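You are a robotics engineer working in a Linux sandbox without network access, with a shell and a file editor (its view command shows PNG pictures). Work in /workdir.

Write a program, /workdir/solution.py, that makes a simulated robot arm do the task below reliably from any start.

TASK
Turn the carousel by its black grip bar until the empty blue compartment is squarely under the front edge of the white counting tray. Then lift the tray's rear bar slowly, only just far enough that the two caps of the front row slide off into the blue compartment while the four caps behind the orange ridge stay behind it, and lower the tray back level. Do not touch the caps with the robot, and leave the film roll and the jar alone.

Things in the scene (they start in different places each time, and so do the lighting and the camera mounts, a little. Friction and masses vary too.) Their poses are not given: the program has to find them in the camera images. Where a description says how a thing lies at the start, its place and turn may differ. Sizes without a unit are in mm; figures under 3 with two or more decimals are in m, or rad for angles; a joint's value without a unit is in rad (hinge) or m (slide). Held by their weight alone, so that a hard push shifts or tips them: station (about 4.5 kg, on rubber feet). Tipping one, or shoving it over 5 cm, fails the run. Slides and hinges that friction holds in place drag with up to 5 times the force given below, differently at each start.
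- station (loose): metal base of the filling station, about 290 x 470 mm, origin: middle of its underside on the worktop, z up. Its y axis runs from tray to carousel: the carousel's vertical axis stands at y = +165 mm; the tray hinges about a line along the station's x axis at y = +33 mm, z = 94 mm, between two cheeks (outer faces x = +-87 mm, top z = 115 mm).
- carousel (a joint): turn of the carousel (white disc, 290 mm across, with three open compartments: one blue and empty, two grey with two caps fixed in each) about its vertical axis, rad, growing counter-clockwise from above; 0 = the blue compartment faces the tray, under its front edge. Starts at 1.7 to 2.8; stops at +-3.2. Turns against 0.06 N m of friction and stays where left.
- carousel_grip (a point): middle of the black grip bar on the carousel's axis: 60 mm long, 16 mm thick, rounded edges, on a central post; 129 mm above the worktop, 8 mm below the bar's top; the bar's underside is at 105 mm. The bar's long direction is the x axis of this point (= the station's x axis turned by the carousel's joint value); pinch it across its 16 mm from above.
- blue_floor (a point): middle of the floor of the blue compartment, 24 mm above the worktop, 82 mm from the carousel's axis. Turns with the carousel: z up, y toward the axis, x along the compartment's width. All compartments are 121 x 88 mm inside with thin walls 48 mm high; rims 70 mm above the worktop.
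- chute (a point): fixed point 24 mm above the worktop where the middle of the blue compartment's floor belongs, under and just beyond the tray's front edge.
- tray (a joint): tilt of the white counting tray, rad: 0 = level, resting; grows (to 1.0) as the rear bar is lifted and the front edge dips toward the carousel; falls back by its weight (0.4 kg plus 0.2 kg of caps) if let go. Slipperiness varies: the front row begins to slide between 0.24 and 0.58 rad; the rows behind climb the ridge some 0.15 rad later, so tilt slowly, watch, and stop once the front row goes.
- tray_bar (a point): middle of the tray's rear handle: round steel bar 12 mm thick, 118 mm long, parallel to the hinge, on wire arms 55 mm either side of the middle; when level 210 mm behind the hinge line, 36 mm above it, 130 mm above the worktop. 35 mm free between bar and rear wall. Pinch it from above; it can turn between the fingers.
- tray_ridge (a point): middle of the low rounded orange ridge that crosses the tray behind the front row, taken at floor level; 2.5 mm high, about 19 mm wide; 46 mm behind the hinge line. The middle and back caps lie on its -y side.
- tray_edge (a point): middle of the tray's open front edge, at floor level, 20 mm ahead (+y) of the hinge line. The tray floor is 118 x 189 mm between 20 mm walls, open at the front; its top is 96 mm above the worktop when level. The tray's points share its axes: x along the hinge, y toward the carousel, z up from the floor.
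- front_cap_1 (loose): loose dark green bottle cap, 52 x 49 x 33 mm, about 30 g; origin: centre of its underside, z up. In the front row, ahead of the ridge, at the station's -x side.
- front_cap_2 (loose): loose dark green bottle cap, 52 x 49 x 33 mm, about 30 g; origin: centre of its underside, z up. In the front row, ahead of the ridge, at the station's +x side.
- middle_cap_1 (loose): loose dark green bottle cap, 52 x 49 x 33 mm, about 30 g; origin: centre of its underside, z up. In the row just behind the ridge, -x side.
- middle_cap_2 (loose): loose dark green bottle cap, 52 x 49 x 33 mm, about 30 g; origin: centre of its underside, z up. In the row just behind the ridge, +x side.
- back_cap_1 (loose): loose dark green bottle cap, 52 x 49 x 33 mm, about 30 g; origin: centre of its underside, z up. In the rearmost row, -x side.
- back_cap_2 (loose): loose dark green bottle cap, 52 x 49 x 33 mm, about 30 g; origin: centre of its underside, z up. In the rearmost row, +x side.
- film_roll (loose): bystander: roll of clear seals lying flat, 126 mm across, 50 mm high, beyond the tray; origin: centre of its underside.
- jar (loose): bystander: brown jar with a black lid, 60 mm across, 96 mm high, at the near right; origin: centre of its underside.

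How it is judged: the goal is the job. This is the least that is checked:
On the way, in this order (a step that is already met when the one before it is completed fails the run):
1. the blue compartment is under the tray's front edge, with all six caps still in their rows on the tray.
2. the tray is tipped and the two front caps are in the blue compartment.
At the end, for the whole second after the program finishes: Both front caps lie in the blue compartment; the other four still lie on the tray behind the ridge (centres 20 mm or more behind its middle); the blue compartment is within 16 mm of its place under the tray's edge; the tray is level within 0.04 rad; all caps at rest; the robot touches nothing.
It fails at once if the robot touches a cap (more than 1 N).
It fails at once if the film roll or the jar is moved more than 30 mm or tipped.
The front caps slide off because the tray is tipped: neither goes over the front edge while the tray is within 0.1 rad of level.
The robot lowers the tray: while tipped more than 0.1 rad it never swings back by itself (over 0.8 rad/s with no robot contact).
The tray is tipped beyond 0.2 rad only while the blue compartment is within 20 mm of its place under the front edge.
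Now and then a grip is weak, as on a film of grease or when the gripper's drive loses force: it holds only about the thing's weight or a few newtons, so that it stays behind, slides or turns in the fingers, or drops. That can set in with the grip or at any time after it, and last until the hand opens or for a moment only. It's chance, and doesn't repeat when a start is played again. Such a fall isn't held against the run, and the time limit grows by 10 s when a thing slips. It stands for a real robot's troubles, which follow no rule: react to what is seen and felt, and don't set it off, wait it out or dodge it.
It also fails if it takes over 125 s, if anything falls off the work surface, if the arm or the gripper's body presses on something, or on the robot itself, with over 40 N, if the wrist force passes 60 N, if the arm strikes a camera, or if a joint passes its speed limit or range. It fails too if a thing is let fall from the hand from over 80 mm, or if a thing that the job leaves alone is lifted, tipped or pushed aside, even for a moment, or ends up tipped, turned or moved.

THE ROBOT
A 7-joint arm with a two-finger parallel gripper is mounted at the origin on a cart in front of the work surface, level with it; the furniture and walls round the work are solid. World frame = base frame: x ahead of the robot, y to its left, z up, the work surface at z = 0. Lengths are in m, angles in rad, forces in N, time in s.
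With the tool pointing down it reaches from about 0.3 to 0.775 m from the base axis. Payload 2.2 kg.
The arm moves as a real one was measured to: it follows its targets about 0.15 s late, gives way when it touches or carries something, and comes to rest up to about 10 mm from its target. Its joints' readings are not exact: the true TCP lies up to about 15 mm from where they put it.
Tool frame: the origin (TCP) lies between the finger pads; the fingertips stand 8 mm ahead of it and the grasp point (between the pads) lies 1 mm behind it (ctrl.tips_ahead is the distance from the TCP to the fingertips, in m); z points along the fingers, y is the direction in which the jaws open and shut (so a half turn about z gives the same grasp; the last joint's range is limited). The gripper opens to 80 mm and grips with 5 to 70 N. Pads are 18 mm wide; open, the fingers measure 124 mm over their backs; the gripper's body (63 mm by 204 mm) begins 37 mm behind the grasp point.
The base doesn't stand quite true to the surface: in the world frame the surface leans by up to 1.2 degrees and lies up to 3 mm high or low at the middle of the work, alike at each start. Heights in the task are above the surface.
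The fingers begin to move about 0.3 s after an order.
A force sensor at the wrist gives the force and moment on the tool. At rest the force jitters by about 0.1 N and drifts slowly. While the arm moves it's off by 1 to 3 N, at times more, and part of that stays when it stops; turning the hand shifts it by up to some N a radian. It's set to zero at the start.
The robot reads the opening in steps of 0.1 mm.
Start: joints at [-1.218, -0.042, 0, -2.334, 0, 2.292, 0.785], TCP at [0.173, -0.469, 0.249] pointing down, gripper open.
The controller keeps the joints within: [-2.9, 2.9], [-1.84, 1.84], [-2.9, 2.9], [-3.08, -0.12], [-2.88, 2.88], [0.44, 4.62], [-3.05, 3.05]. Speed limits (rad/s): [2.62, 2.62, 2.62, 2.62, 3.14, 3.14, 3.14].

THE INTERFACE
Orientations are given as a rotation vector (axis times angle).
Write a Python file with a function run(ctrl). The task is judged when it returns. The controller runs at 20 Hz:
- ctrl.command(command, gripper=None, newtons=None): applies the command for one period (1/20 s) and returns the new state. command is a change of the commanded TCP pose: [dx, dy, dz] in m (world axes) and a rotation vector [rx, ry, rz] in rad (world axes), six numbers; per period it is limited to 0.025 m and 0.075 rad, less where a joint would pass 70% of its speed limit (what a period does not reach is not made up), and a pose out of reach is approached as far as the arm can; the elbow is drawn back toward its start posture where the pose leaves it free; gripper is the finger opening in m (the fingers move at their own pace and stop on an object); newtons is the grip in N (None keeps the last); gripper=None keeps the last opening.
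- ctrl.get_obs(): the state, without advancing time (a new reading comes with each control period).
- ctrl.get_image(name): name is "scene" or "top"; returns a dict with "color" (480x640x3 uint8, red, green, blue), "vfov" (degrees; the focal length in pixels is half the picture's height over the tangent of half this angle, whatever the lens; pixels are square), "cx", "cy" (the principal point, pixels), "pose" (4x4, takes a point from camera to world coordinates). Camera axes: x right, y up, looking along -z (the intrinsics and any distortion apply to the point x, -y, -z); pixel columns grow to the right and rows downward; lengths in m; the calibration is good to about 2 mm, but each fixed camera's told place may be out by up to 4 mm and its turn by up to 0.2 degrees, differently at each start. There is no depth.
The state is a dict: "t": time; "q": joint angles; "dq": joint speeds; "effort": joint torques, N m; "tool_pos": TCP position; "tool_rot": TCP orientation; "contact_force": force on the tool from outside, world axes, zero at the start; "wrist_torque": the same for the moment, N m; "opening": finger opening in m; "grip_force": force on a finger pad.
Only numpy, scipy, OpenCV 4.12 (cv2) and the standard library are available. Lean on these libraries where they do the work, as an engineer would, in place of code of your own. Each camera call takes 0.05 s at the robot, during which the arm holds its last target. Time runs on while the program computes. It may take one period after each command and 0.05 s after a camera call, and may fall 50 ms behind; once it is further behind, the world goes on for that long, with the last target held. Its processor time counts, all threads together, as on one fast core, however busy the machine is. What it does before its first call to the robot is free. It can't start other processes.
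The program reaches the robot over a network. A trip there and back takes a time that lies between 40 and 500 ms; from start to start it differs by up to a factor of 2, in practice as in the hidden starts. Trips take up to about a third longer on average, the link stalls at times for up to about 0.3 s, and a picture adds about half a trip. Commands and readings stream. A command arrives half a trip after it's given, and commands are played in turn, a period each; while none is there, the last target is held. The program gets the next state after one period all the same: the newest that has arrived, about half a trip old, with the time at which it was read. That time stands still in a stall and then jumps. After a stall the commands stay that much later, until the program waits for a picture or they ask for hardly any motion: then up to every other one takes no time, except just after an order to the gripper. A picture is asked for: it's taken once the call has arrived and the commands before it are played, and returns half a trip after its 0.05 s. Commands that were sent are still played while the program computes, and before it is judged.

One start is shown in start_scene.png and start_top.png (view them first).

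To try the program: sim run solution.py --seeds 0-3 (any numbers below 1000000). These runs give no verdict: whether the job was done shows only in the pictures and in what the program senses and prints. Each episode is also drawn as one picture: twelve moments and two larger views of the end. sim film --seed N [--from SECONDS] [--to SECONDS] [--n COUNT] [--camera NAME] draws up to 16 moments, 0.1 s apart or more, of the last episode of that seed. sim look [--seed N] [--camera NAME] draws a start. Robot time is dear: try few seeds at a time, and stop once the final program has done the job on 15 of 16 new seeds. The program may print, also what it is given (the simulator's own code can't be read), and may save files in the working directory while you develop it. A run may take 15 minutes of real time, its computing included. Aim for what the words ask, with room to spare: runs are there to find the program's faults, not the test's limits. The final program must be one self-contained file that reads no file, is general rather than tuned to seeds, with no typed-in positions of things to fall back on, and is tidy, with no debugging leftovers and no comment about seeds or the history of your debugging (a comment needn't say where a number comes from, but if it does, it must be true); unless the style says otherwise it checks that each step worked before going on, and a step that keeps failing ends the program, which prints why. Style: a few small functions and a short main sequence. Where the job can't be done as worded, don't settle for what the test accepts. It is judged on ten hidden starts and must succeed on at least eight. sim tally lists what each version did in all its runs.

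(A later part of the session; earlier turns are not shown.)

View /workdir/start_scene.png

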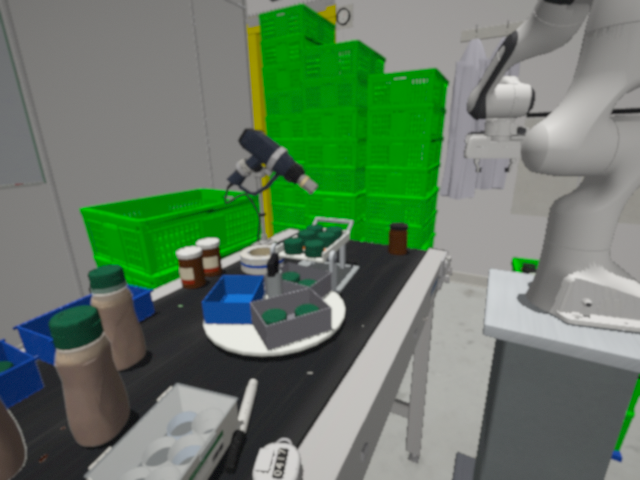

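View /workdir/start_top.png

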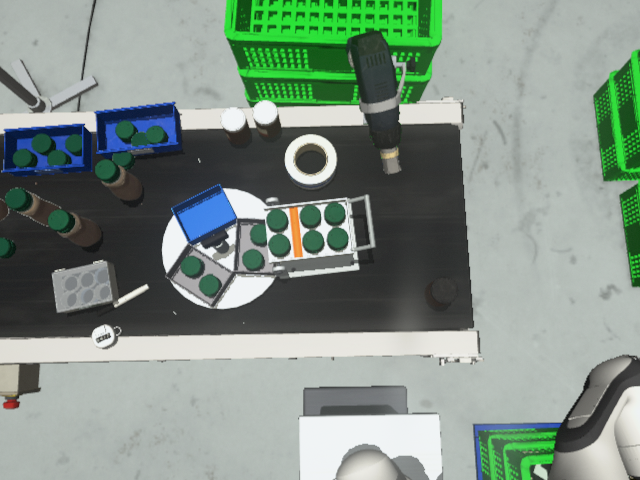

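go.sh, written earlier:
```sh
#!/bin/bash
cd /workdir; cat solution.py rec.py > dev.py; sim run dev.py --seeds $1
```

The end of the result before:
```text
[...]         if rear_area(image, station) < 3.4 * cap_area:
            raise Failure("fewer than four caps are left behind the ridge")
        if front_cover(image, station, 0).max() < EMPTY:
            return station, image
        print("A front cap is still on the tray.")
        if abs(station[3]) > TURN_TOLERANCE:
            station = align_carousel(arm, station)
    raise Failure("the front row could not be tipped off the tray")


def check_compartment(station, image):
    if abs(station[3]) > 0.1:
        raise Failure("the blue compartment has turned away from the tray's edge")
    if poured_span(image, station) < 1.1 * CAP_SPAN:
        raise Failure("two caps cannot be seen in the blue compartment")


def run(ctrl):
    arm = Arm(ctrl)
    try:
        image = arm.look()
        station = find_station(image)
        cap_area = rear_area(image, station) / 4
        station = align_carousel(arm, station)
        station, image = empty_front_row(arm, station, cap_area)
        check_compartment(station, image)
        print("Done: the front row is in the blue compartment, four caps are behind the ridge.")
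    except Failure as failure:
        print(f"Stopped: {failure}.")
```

```bash
cd /workdir; sim run solution.py --seeds 100-107
cat > mont.py <<'E'
import sys,glob,os,cv2,numpy as np
L=[]
for s in range(int(sys.argv[1]),int(sys.argv[2])+1):
    im=cv2.imread(max(glob.glob(f'pics/film_*_{s}.png'),key=os.path.getmtime))
    a=cv2.resize(im[795:1015,130:430],None,fx=1.8,fy=1.8,interpolation=cv2.INTER_CUBIC); b=cv2.resize(im[840:1020,790:1010],(484,396),interpolation=cv2.INTER_CUBIC)
    c=np.hstack([a,b]); cv2.putText(c,str(s),(5,25),0,.9,(0,255,255),2); L.append(c)
cv2.imwrite('t.png',np.vstack([np.hstack(L[i:i+2]) for i in range(0,len(L),2)]))
E
python3 mont.py 100 107
```

View /workdir/t.png

```text
seed 100: ran (71.13 s)
  peaks (forces smoothed over 0.04 s; joint_speed as a share of its limit): {'wrist_N': 11.98, 'joint_speed': 0.29}
  printed:
    Done: the front row is in the blue compartment, four caps are behind the ridge.
seed 101: ran (62.86 s)
  peaks (forces smoothed over 0.04 s; joint_speed as a share of its limit): {'wrist_N': 12.68, 'joint_speed': 0.3}
  printed:
    Done: the front row is in the blue compartment, four caps are behind the ridge.
seed 102: ran (64.88 s)
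  peaks (forces smoothed over 0.04 s; joint_speed as a share of its limit): {'wrist_N': 17.3, 'joint_speed': 0.29}
  printed:
    Done: the front row is in the blue compartment, four caps are behind the ridge.
seed 103: ran (60.48 s)
  peaks (forces smoothed over 0.04 s; joint_speed as a share of its limit): {'wrist_N': 17.91, 'joint_speed': 0.29}
  printed:
    Done: the front row is in the blue compartment, four caps are behind the ridge.
seed 104: ran (71.74 s)
  peaks (forces smoothed over 0.04 s; joint_speed as a share of its limit): {'wrist_N': 12.15, 'joint_speed': 0.29}
  printed:
    Done: the front row is in the blue compartment, four caps are behind the ridge.
seed 105: ran (69.05 s)
  peaks (forces smoothed over 0.04 s; joint_speed as a share of its limit): {'wrist_N': 18.55, 'joint_speed': 0.3}
  printed:
    Done: the front row is in the blue compartment, four caps are behind the ridge.
seed 106: ran (65.28 s)
  peaks (forces smoothed over 0.04 s; joint_speed as a share of its limit): {'wrist_N': 9.6, 'joint_speed': 0.29}
  printed:
    Done: the front row is in the blue compartment, four caps are behind the ridge.
seed 107: ran (63.93 s)
  peaks (forces smoothed over 0.04 s; joint_speed as a share of its limit): {'wrist_N': 11.69, 'joint_speed': 0.28}
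  printed:
    Done: the front row is in the blue compartment, four caps are behind the ridge.
seed 100 drawn, picture: /workdir/pics/film_23_100.png
seed 101 drawn, picture: /workdir/pics/film_23_101.png
seed 102 drawn, picture: /workdir/pics/film_23_102.png
seed 103 drawn, picture: /workdir/pics/film_23_103.png
seed 104 drawn, picture: /workdir/pics/film_23_104.png
seed 105 drawn, picture: /workdir/pics/film_23_105.png
seed 106 drawn, picture: /workdir/pics/film_23_106.png
seed 107 drawn, picture: /workdir/pics/film_23_107.png
8 run
```

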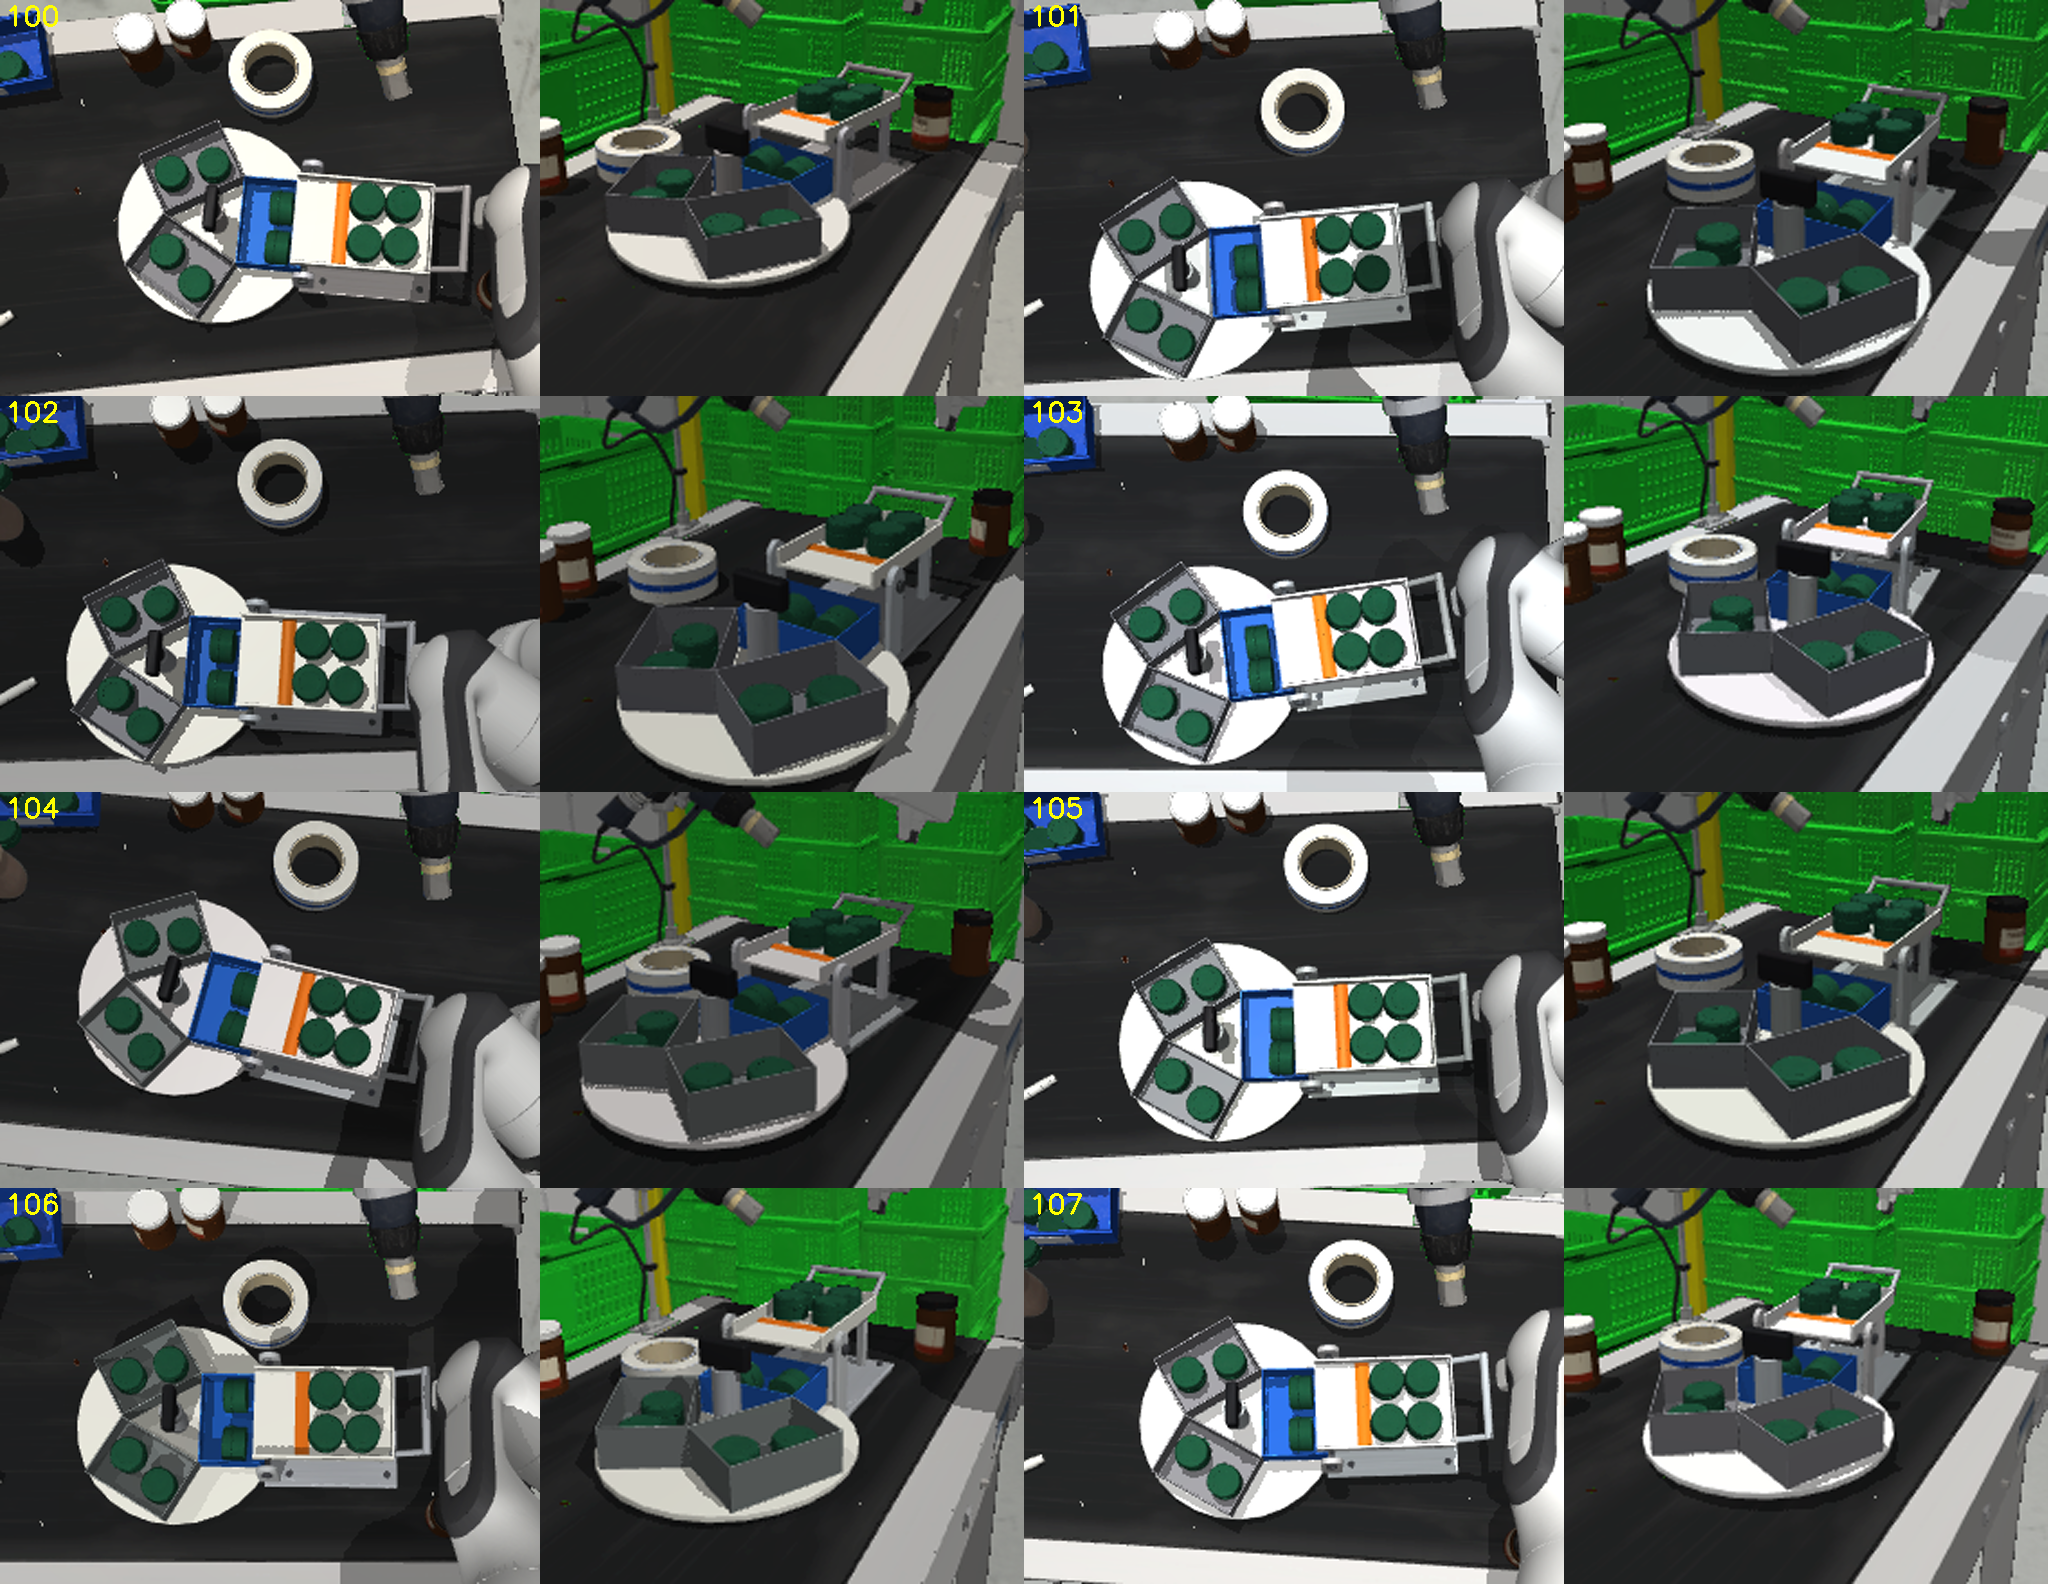

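```bash
cd /workdir; ./go.sh 108-115 | tee last.txt | grep -v -e rear -e drawn; python3 mont.py 108 115; python3 - <<'E'
import re,pickle,numpy as np
for f in re.findall(r'data/r\d+.pkl',open('last.txt').read()):
    log,imgs,msgs=pickle.load(open(f,'rb'))
    F=np.array([l['contact_force'] for l in log]); n=np.linalg.norm(F,axis=1); k=n.argmax()
    print(f,round(log[k]['t'],1),F[k].round(1),'open',round(log[k]['opening'],4),'grip',round(log[k]['grip_force'],1),'n>13',(n>13).sum())
E
```

View /workdir/t.png

```text
seed 108: ran (66.93 s, 0.05 s of it while the program computed)
  peaks (forces smoothed over 0.04 s; joint_speed as a share of its limit): {'wrist_N': 11.37, 'joint_speed': 0.29}
  printed:
    [  0.3 #0] station [ 0.5353  0.0998 -0.0587  1.966 ]
    [ 16.5 #266] pinch True [3.1 1.1 7.6] 0.0159 44.8
    [ 23.0 #367] swing True -0.006 0.0158 44.9
    [ 28.0 #448] station [ 0.5351  0.0999 -0.053  -0.0135]
    [ 40.4 #646] pinch True [ 3.  -1.7  4.5] 0.0112 30.0
    [ 58.0 #805] pour 21 [(0.406, [1.0, 1.0]), (0.42, [1.0, 1.0]), (0.438, [0.69, 0.68]), (0.439, [0.0, 0.0])] 0.0112 30.0
    [ 62.1 #875] lower 0.003 [-0.7 -0.2  4.8]
    [ 65.4 #923] station [ 0.535   0.0995 -0.0542 -0.0115]
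    [ 65.4 #923] span 0.093
    [ 65.4 #923] Done: the front row is in the blue compartment, four caps are behind the ridge.
    data/r442276593.pkl
seed 109: ran (69.21 s)
  peaks (forces smoothed over 0.04 s; joint_speed as a share of its limit): {'wrist_N': 11.45, 'joint_speed': 0.28}
  printed:
    [  0.4 #0] station [ 0.5389  0.1034 -0.0639  2.3646]
    [ 16.9 #270] pinch True [5.7 5.1 7.9] 0.0158 45.0
    [ 24.2 #385] swing True -0.005 0.0158 44.9
    [ 29.2 #466] station [ 0.5383  0.103  -0.057  -0.0084]
    [ 41.5 #665] pinch True [5.5 1.7 4.6] 0.0112 30.0
    [ 60.2 #829] pour 22 [(0.422, [1.0, 1.0]), (0.436, [1.0, 1.0]), (0.45, [0.8, 0.77]), (0.454, [0.0, 0.0])] 0.0112 30.0
    [ 64.3 #901] lower 0.002 [0.1 0.4 4.8]
    [ 67.8 #948] station [ 0.5383  0.1028 -0.0589 -0.0059]
    [ 67.8 #948] span 0.093
    [ 67.8 #948] Done: the front row is in the blue compartment, four caps are behind the ridge.
    data/r954777669.pkl
seed 110: ran (69.36 s, 0.2 s of it while the program computed)
  peaks (forces smoothed over 0.04 s; joint_speed as a share of its limit): {'wrist_N': 12.29, 'joint_speed': 0.28}
  printed:
    [  0.4 #0] station [0.521  0.1836 0.0031 1.9704]
    [ 18.6 #282] pinch True [8.7 3.7 8.1] 0.0158 45.0
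    [ 25.5 #383] swing True -0.005 0.0158 45.0
    [ 31.1 #465] station [ 0.5204  0.1834  0.0104 -0.0137]
    [ 46.0 #681] pinch True [ 8.7 -2.9  4.5] 0.0112 30.0
    [ 60.2 #793] pour 13 [(0.284, [1.0, 1.0]), (0.297, [1.0, 1.0]), (0.314, [1.0, 1.0]), (0.331, [0.0, 0.02])] 0.0112 30.0
    [ 64.0 #853] lower 0.003 [0.4 1.  4.7]
    [ 67.7 #900] station [ 0.5205  0.1835  0.0119 -0.019 ]
    [ 67.7 #900] span 0.106
    [ 67.7 #900] Done: the front row is in the blue compartment, four caps are behind the ridge.
    data/r984593729.pkl
seed 111: ran (67.07 s, 0.06 s of it while the program computed)
  peaks (forces smoothed over 0.04 s; joint_speed as a share of its limit): {'wrist_N': 9.77, 'joint_speed': 0.29}
  printed:
    [  0.3 #0] station [0.521  0.0226 0.0606 2.5451]
    [ 15.5 #263] pinch True [1.4 2.4 6.4] 0.0158 44.8
    [ 21.8 #372] swing True -0.006 0.0158 44.9
    [ 26.7 #453] station [ 0.5207  0.0223  0.0636 -0.0193]
    [ 38.0 #636] pinch True [ 1.7 -2.3  4.4] 0.0112 30.0
    [ 58.1 #830] pour 27 [(0.493, [1.0, 1.0]), (0.509, [1.0, 1.0]), (0.525, [0.37, 0.42]), (0.526, [0.0, 0.0])] 0.0112 30.0
    [ 62.5 #910] lower 0.001 [0.6 0.  4.5]
    [ 65.6 #956] station [ 0.5207  0.0221  0.0624 -0.0167]
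    [ 65.6 #956] span 0.11
    [ 65.6 #956] Done: the front row is in the blue compartment, four caps are behind the ridge.
    data/r518336944.pkl
seed 112: ran (77.17 s, 0.24 s of it while the program computed)
  peaks (forces smoothed over 0.04 s; joint_speed as a share of its limit): {'wrist_N': 13.24, 'joint_speed': 0.28}
  printed:
    [  0.3 #0] station [ 0.4855  0.151  -0.1956  1.7961]
    [ 17.3 #273] pinch True [2.7 0.1 7.3] 0.016 45.0
    [ 23.8 #369] swing True -0.007 0.0158 44.9
    [ 28.8 #447] station [ 0.4848  0.1511 -0.1888 -0.0107]
    [ 41.9 #651] pinch True [ 1.2 -7.1  3. ] 0.0112 29.9
    [ 67.3 #857] pour 29 [(0.526, [1.0, 1.0]), (0.545, [1.0, 1.0]), (0.562, [0.76, 0.73]), (0.563, [0.0, 0.0])] 0.0112 30.0
    [ 72.1 #941] lower 0.002 [-0.7 -0.1  4.5]
    [ 75.5 #988] station [ 0.4848  0.151  -0.1888 -0.0125]
    [ 75.5 #988] span 0.116
    [ 75.5 #988] Done: the front row is in the blue compartment, four caps are behind the ridge.
    data/r345823961.pkl
seed 113: ran (62.96 s, 0.27 s of it while the program computed)
  peaks (forces smoothed over 0.04 s; joint_speed as a share of its limit): {'wrist_N': 17.12, 'joint_speed': 0.29}
  printed:
    [  0.3 #0] station [0.5246 0.1107 0.0473 2.2064]
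    [ 16.8 #275] pinch True [-2.6 -2.1  7. ] 0.016 44.4
    [ 23.5 #387] swing True -0.006 0.0158 44.9
    [ 28.3 #466] station [ 0.5239  0.1102  0.0554 -0.0072]
    [ 40.1 #655] pinch True [-2.3 -6.2  4.5] 0.0112 30.0
    [ 54.4 #796] pour 18 [(0.355, [1.0, 1.0]), (0.376, [1.0, 1.0]), (0.389, [0.86, 0.89]), (0.39, [0.0, 0.0])] 0.0112 30.0
    [ 58.2 #862] lower 0.0 [0.2 0.6 4.1]
    [ 61.3 #908] station [ 0.5238  0.11    0.0531 -0.0076]
    [ 61.3 #908] span 0.096
    [ 61.3 #908] Done: the front row is in the blue compartment, four caps are behind the ridge.
    data/r632390545.pkl
seed 114: ran (69.15 s, 0.12 s of it while the program computed)
  peaks (forces smoothed over 0.04 s; joint_speed as a share of its limit): {'wrist_N': 12.31, 'joint_speed': 0.29}
  printed:
    [  0.3 #0] station [0.5119 0.1346 0.0803 2.3815]
    [ 16.0 #267] pinch True [4.4 5.4 7.1] 0.0158 44.9
    [ 23.2 #384] swing True -0.005 0.0158 45.0
    [ 28.2 #464] station [ 0.5115  0.1341  0.0867 -0.0107]
    [ 41.5 #681] pinch True [ 5.  -2.   4.4] 0.0112 30.0
    [ 60.1 #851] pour 23 [(0.434, [1.0, 1.0]), (0.448, [1.0, 1.0]), (0.465, [0.69, 0.72]), (0.466, [0.0, 0.0])] 0.0112 30.0
    [ 64.3 #924] lower 0.0 [0.9 0.8 3.8]
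    [ 67.5 #971] station [ 0.5116  0.1339  0.0849 -0.0087]
    [ 67.5 #971] span 0.099
    [ 67.5 #971] Done: the front row is in the blue compartment, four caps are behind the ridge.
    data/r154117376.pkl
seed 115: ran (61.78 s, 0.12 s of it while the program computed)
  peaks (forces smoothed over 0.04 s; joint_speed as a share of its limit): {'wrist_N': 10.76, 'joint_speed': 0.29}
  printed:
    [  0.4 #0] station [0.5189 0.0848 0.1232 1.7062]
    [ 17.1 #269] pinch True [3.8 1.  6.6] 0.0159 44.9
    [ 22.1 #350] swing True -0.004 0.0158 44.9
    [ 27.4 #434] station [0.5185 0.0844 0.1338 0.0082]
    [ 39.2 #622] pinch True [ 4.4 -3.4  4.7] 0.0112 30.0
    [ 53.3 #752] pour 16 [(0.327, [1.0, 1.0]), (0.341, [1.0, 1.0]), (0.36, [1.0, 1.0]), (0.372, [0.0, 0.0])] 0.0111 30.0
    [ 57.0 #816] lower 0.0 [0.5 0.2 4.4]
    [ 60.3 #862] station [0.5193 0.0843 0.1225 0.0259]
    [ 60.3 #862] span 0.091
    [ 60.3 #862] Done: the front row is in the blue compartment, four caps are behind the ridge.
    data/r267360312.pkl
8 run
data/r442276593.pkl 9.7 [-4.  -2.3 10.6] open 0.0079 grip 5.2 n>13 0
data/r954777669.pkl 10.1 [-3.3 -2.2 11. ] open 0.0079 grip 5.2 n>13 0
data/r984593729.pkl 10.8 [-4.6 -1.5 11.6] open 0.0079 grip 5.7 n>13 0
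data/r518336944.pkl 9.1 [-4.1 -1.3  8.7] open 0.0079 grip 4.1 n>13 0
data/r345823961.pkl 66.6 [-8.5 -8.   3.4] open 0.0112 grip 30.0 n>13 0
data/r632390545.pkl 15.8 [-12.7  -7.8  11.1] open 0.0179 grip 7.1 n>13 5
data/r154117376.pkl 9.1 [-4.6 -2.6 11.2] open 0.0079 grip 5.7 n>13 0
data/r267360312.pkl 10.2 [-2.9 -1.8 10.1] open 0.0079 grip 4.9 n>13 0
```

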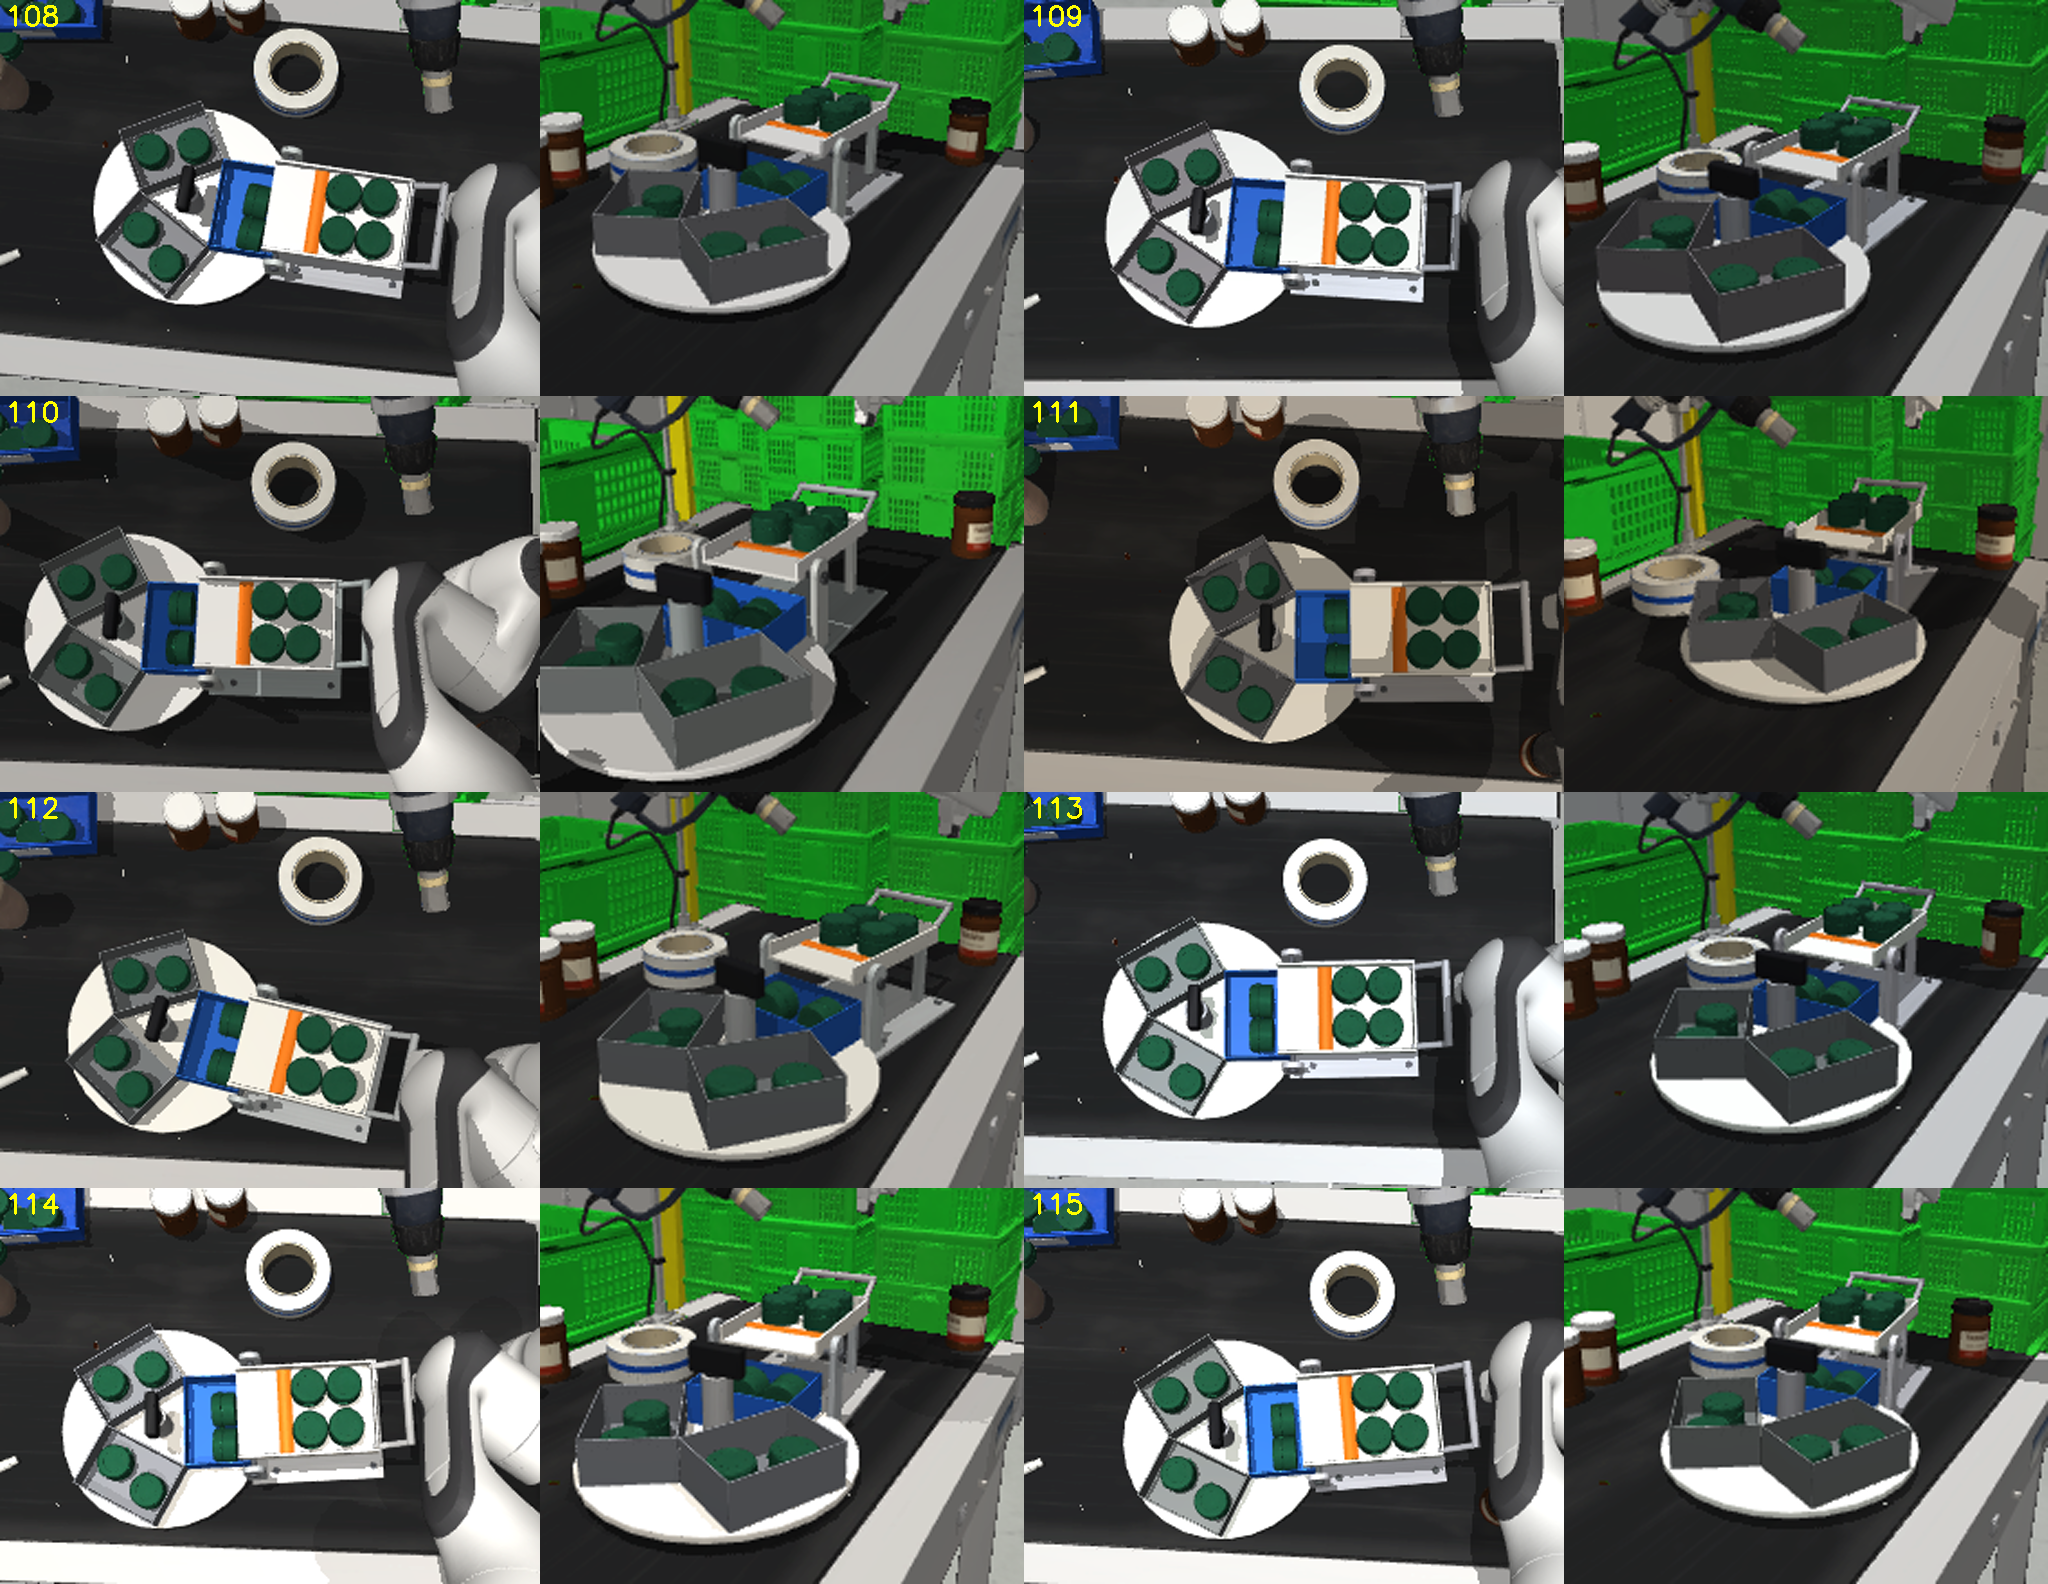

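```bash
cd /workdir; python3 - <<'E'
import pickle,cv2,numpy as np
R=[]
for f in ('r345823961','r632390545','r267360312','r984593729'):
    log,imgs,msgs=pickle.load(open(f'data/{f}.pkl','rb'))
    a,m,b=[imgs[i][3]['color'][115:345,130:480,::-1] for i in (0,-5,-1)]
    R.append(cv2.resize(np.hstack([m,b,cv2.absdiff(a,b)]),None,fx=1.8,fy=1.8,interpolation=cv2.INTER_CUBIC))
cv2.imwrite('t.png',np.vstack(R))
E
sim tally; mkdir -p dev; mv probe.py v.py per.py vis.py e1.py rec.py plot.py strip.py edit.py diag.py ends.py fault.py col.py mont.py dev.py go.sh last.txt s.png p.png data dev/; ls
```

View /workdir/t.png

```text
version 1, probe.py: 4 runs, on seeds 0-3; peak wrist force 0 N, highest fall 0 mm, largest shift of a thing to be left alone 0 mm
version 2, e1.py: 1 runs, on seeds 0; peak wrist force 9 N, highest fall 0 mm, largest shift of a thing to be left alone 0 mm
version 3, dev.py: 1 runs, on seeds 1; peak wrist force 12 N, highest fall 25 mm, largest shift of a thing to be left alone 0 mm
version 4, dev.py: 4 runs, on seeds 2-5; peak wrist force 15 N, highest fall 24 mm, largest shift of a thing to be left alone 0 mm
version 5, dev.py: 2 runs, on seeds 6-7; peak wrist force 11 N, highest fall 24 mm, largest shift of a thing to be left alone 0 mm
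version 6, dev.py: 2 runs, on seeds 7-8; peak wrist force 15 N, highest fall 26 mm, largest shift of a thing to be left alone 0 mm
version 7, dev.py: 1 runs, on seeds 3; peak wrist force 12 N, highest fall 19 mm, largest shift of a thing to be left alone 0 mm
version 8, solution.py as it stands: 8 runs, on seeds 100-107; peak wrist force 19 N, highest fall 26 mm, largest shift of a thing to be left alone 0 mm
version 9, dev.py: 8 runs, on seeds 108-115; peak wrist force 17 N, highest fall 24 mm, largest shift of a thing to be left alone 0 mm
dev
pics
solution.py
start_scene.png
start_top.png
t.png
```

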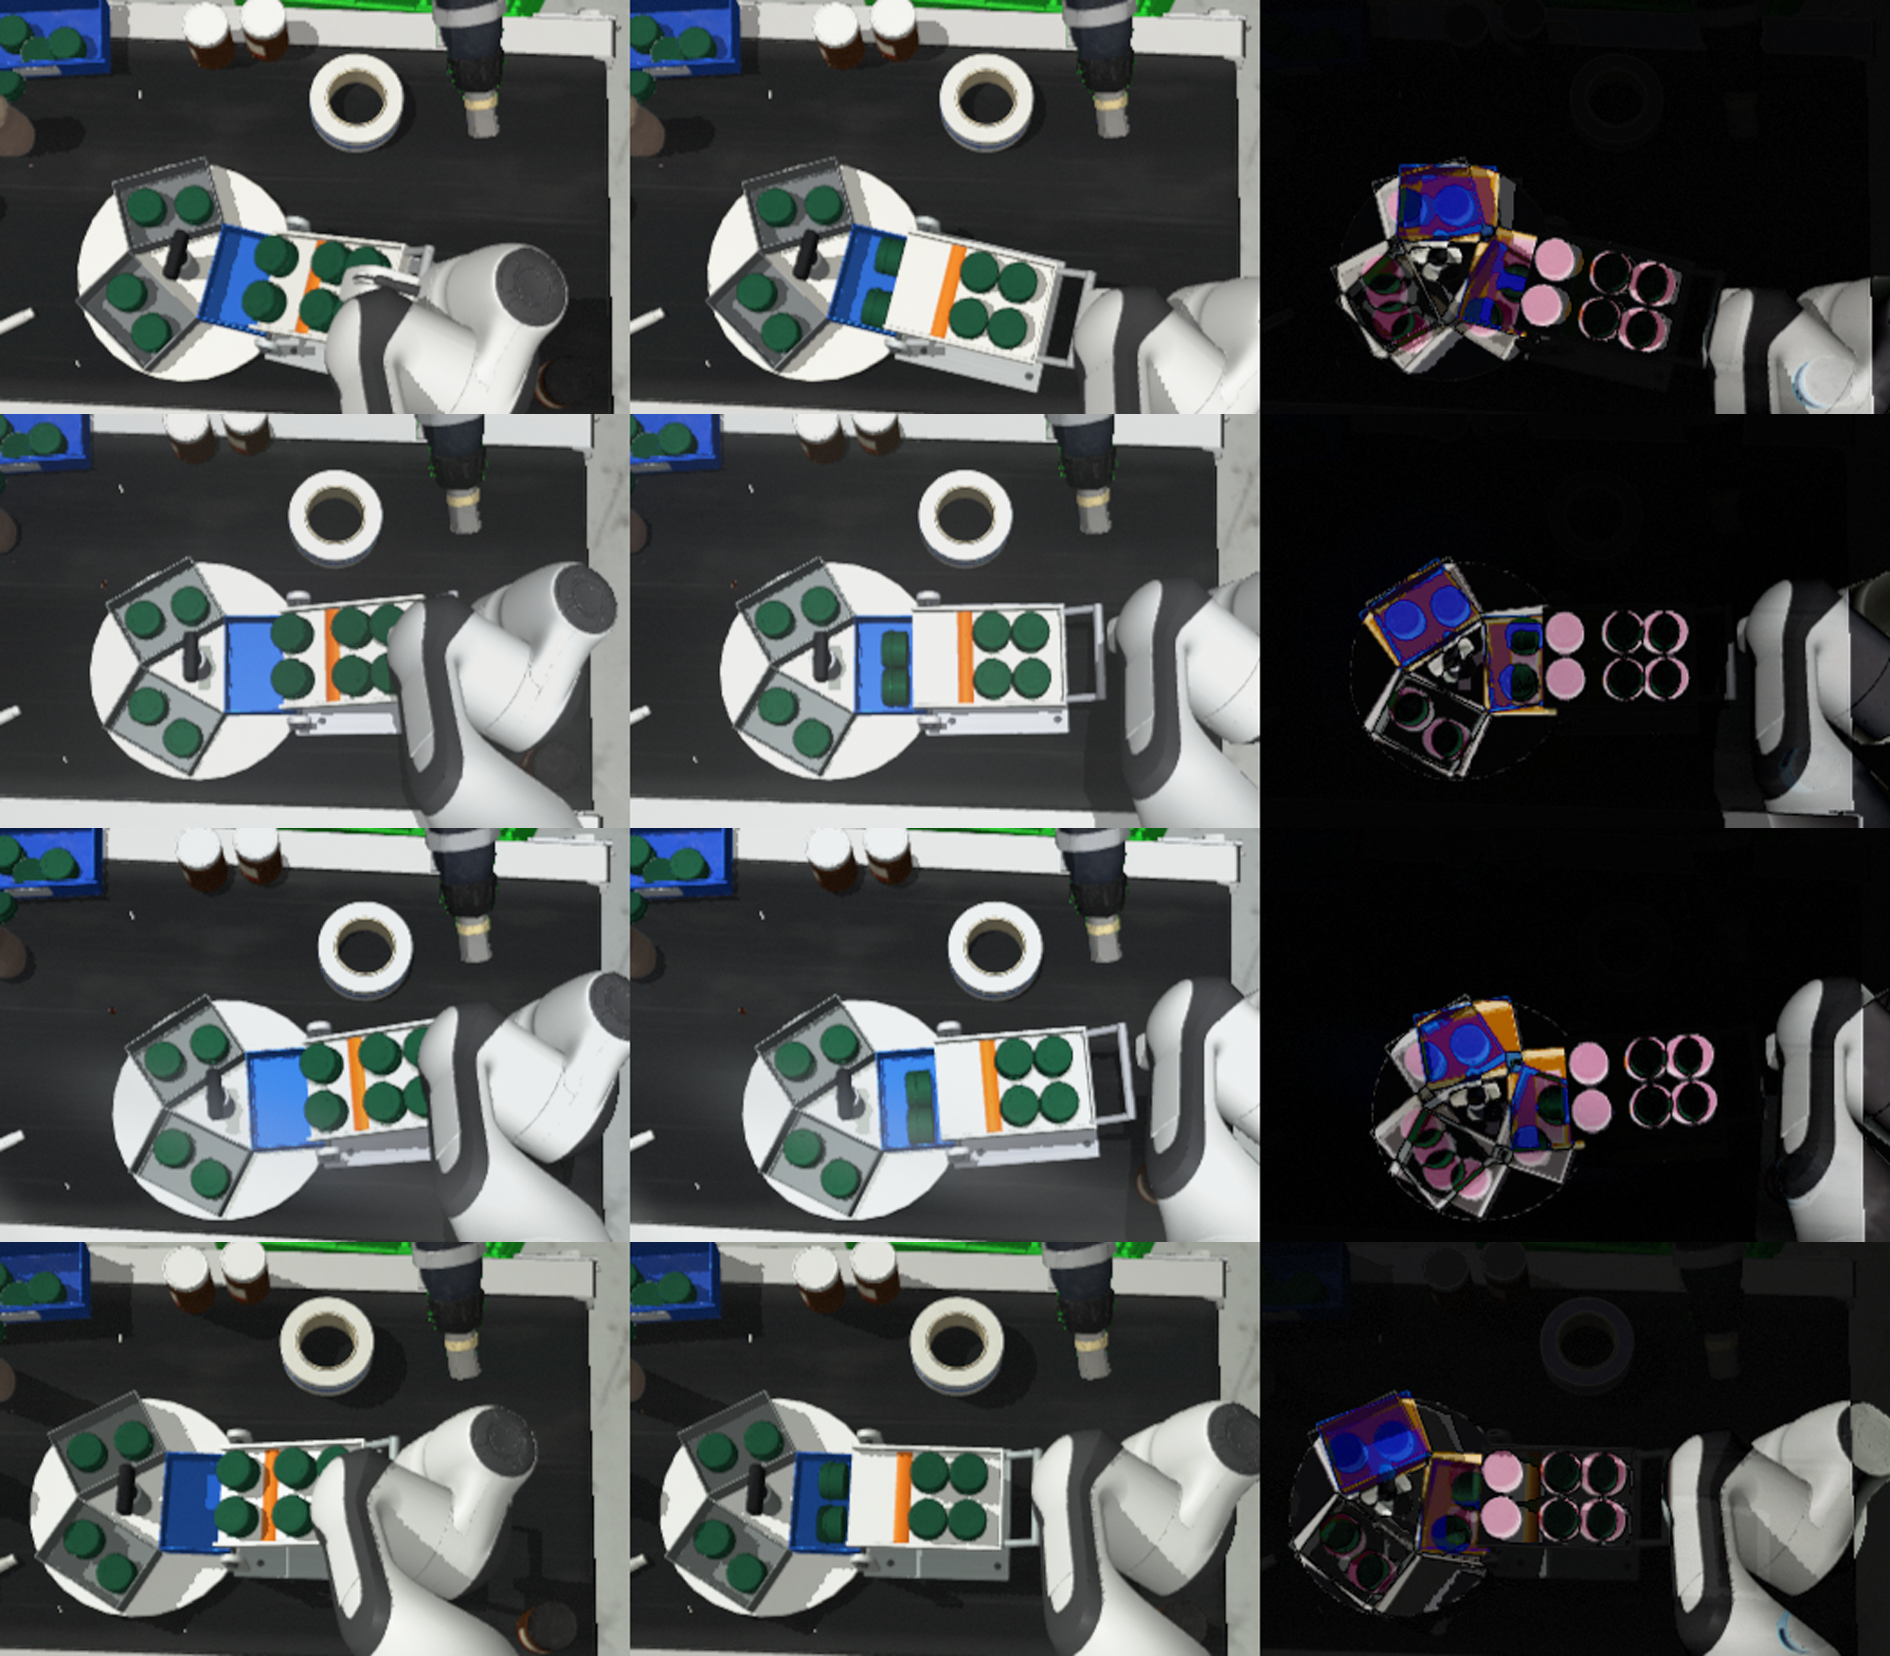

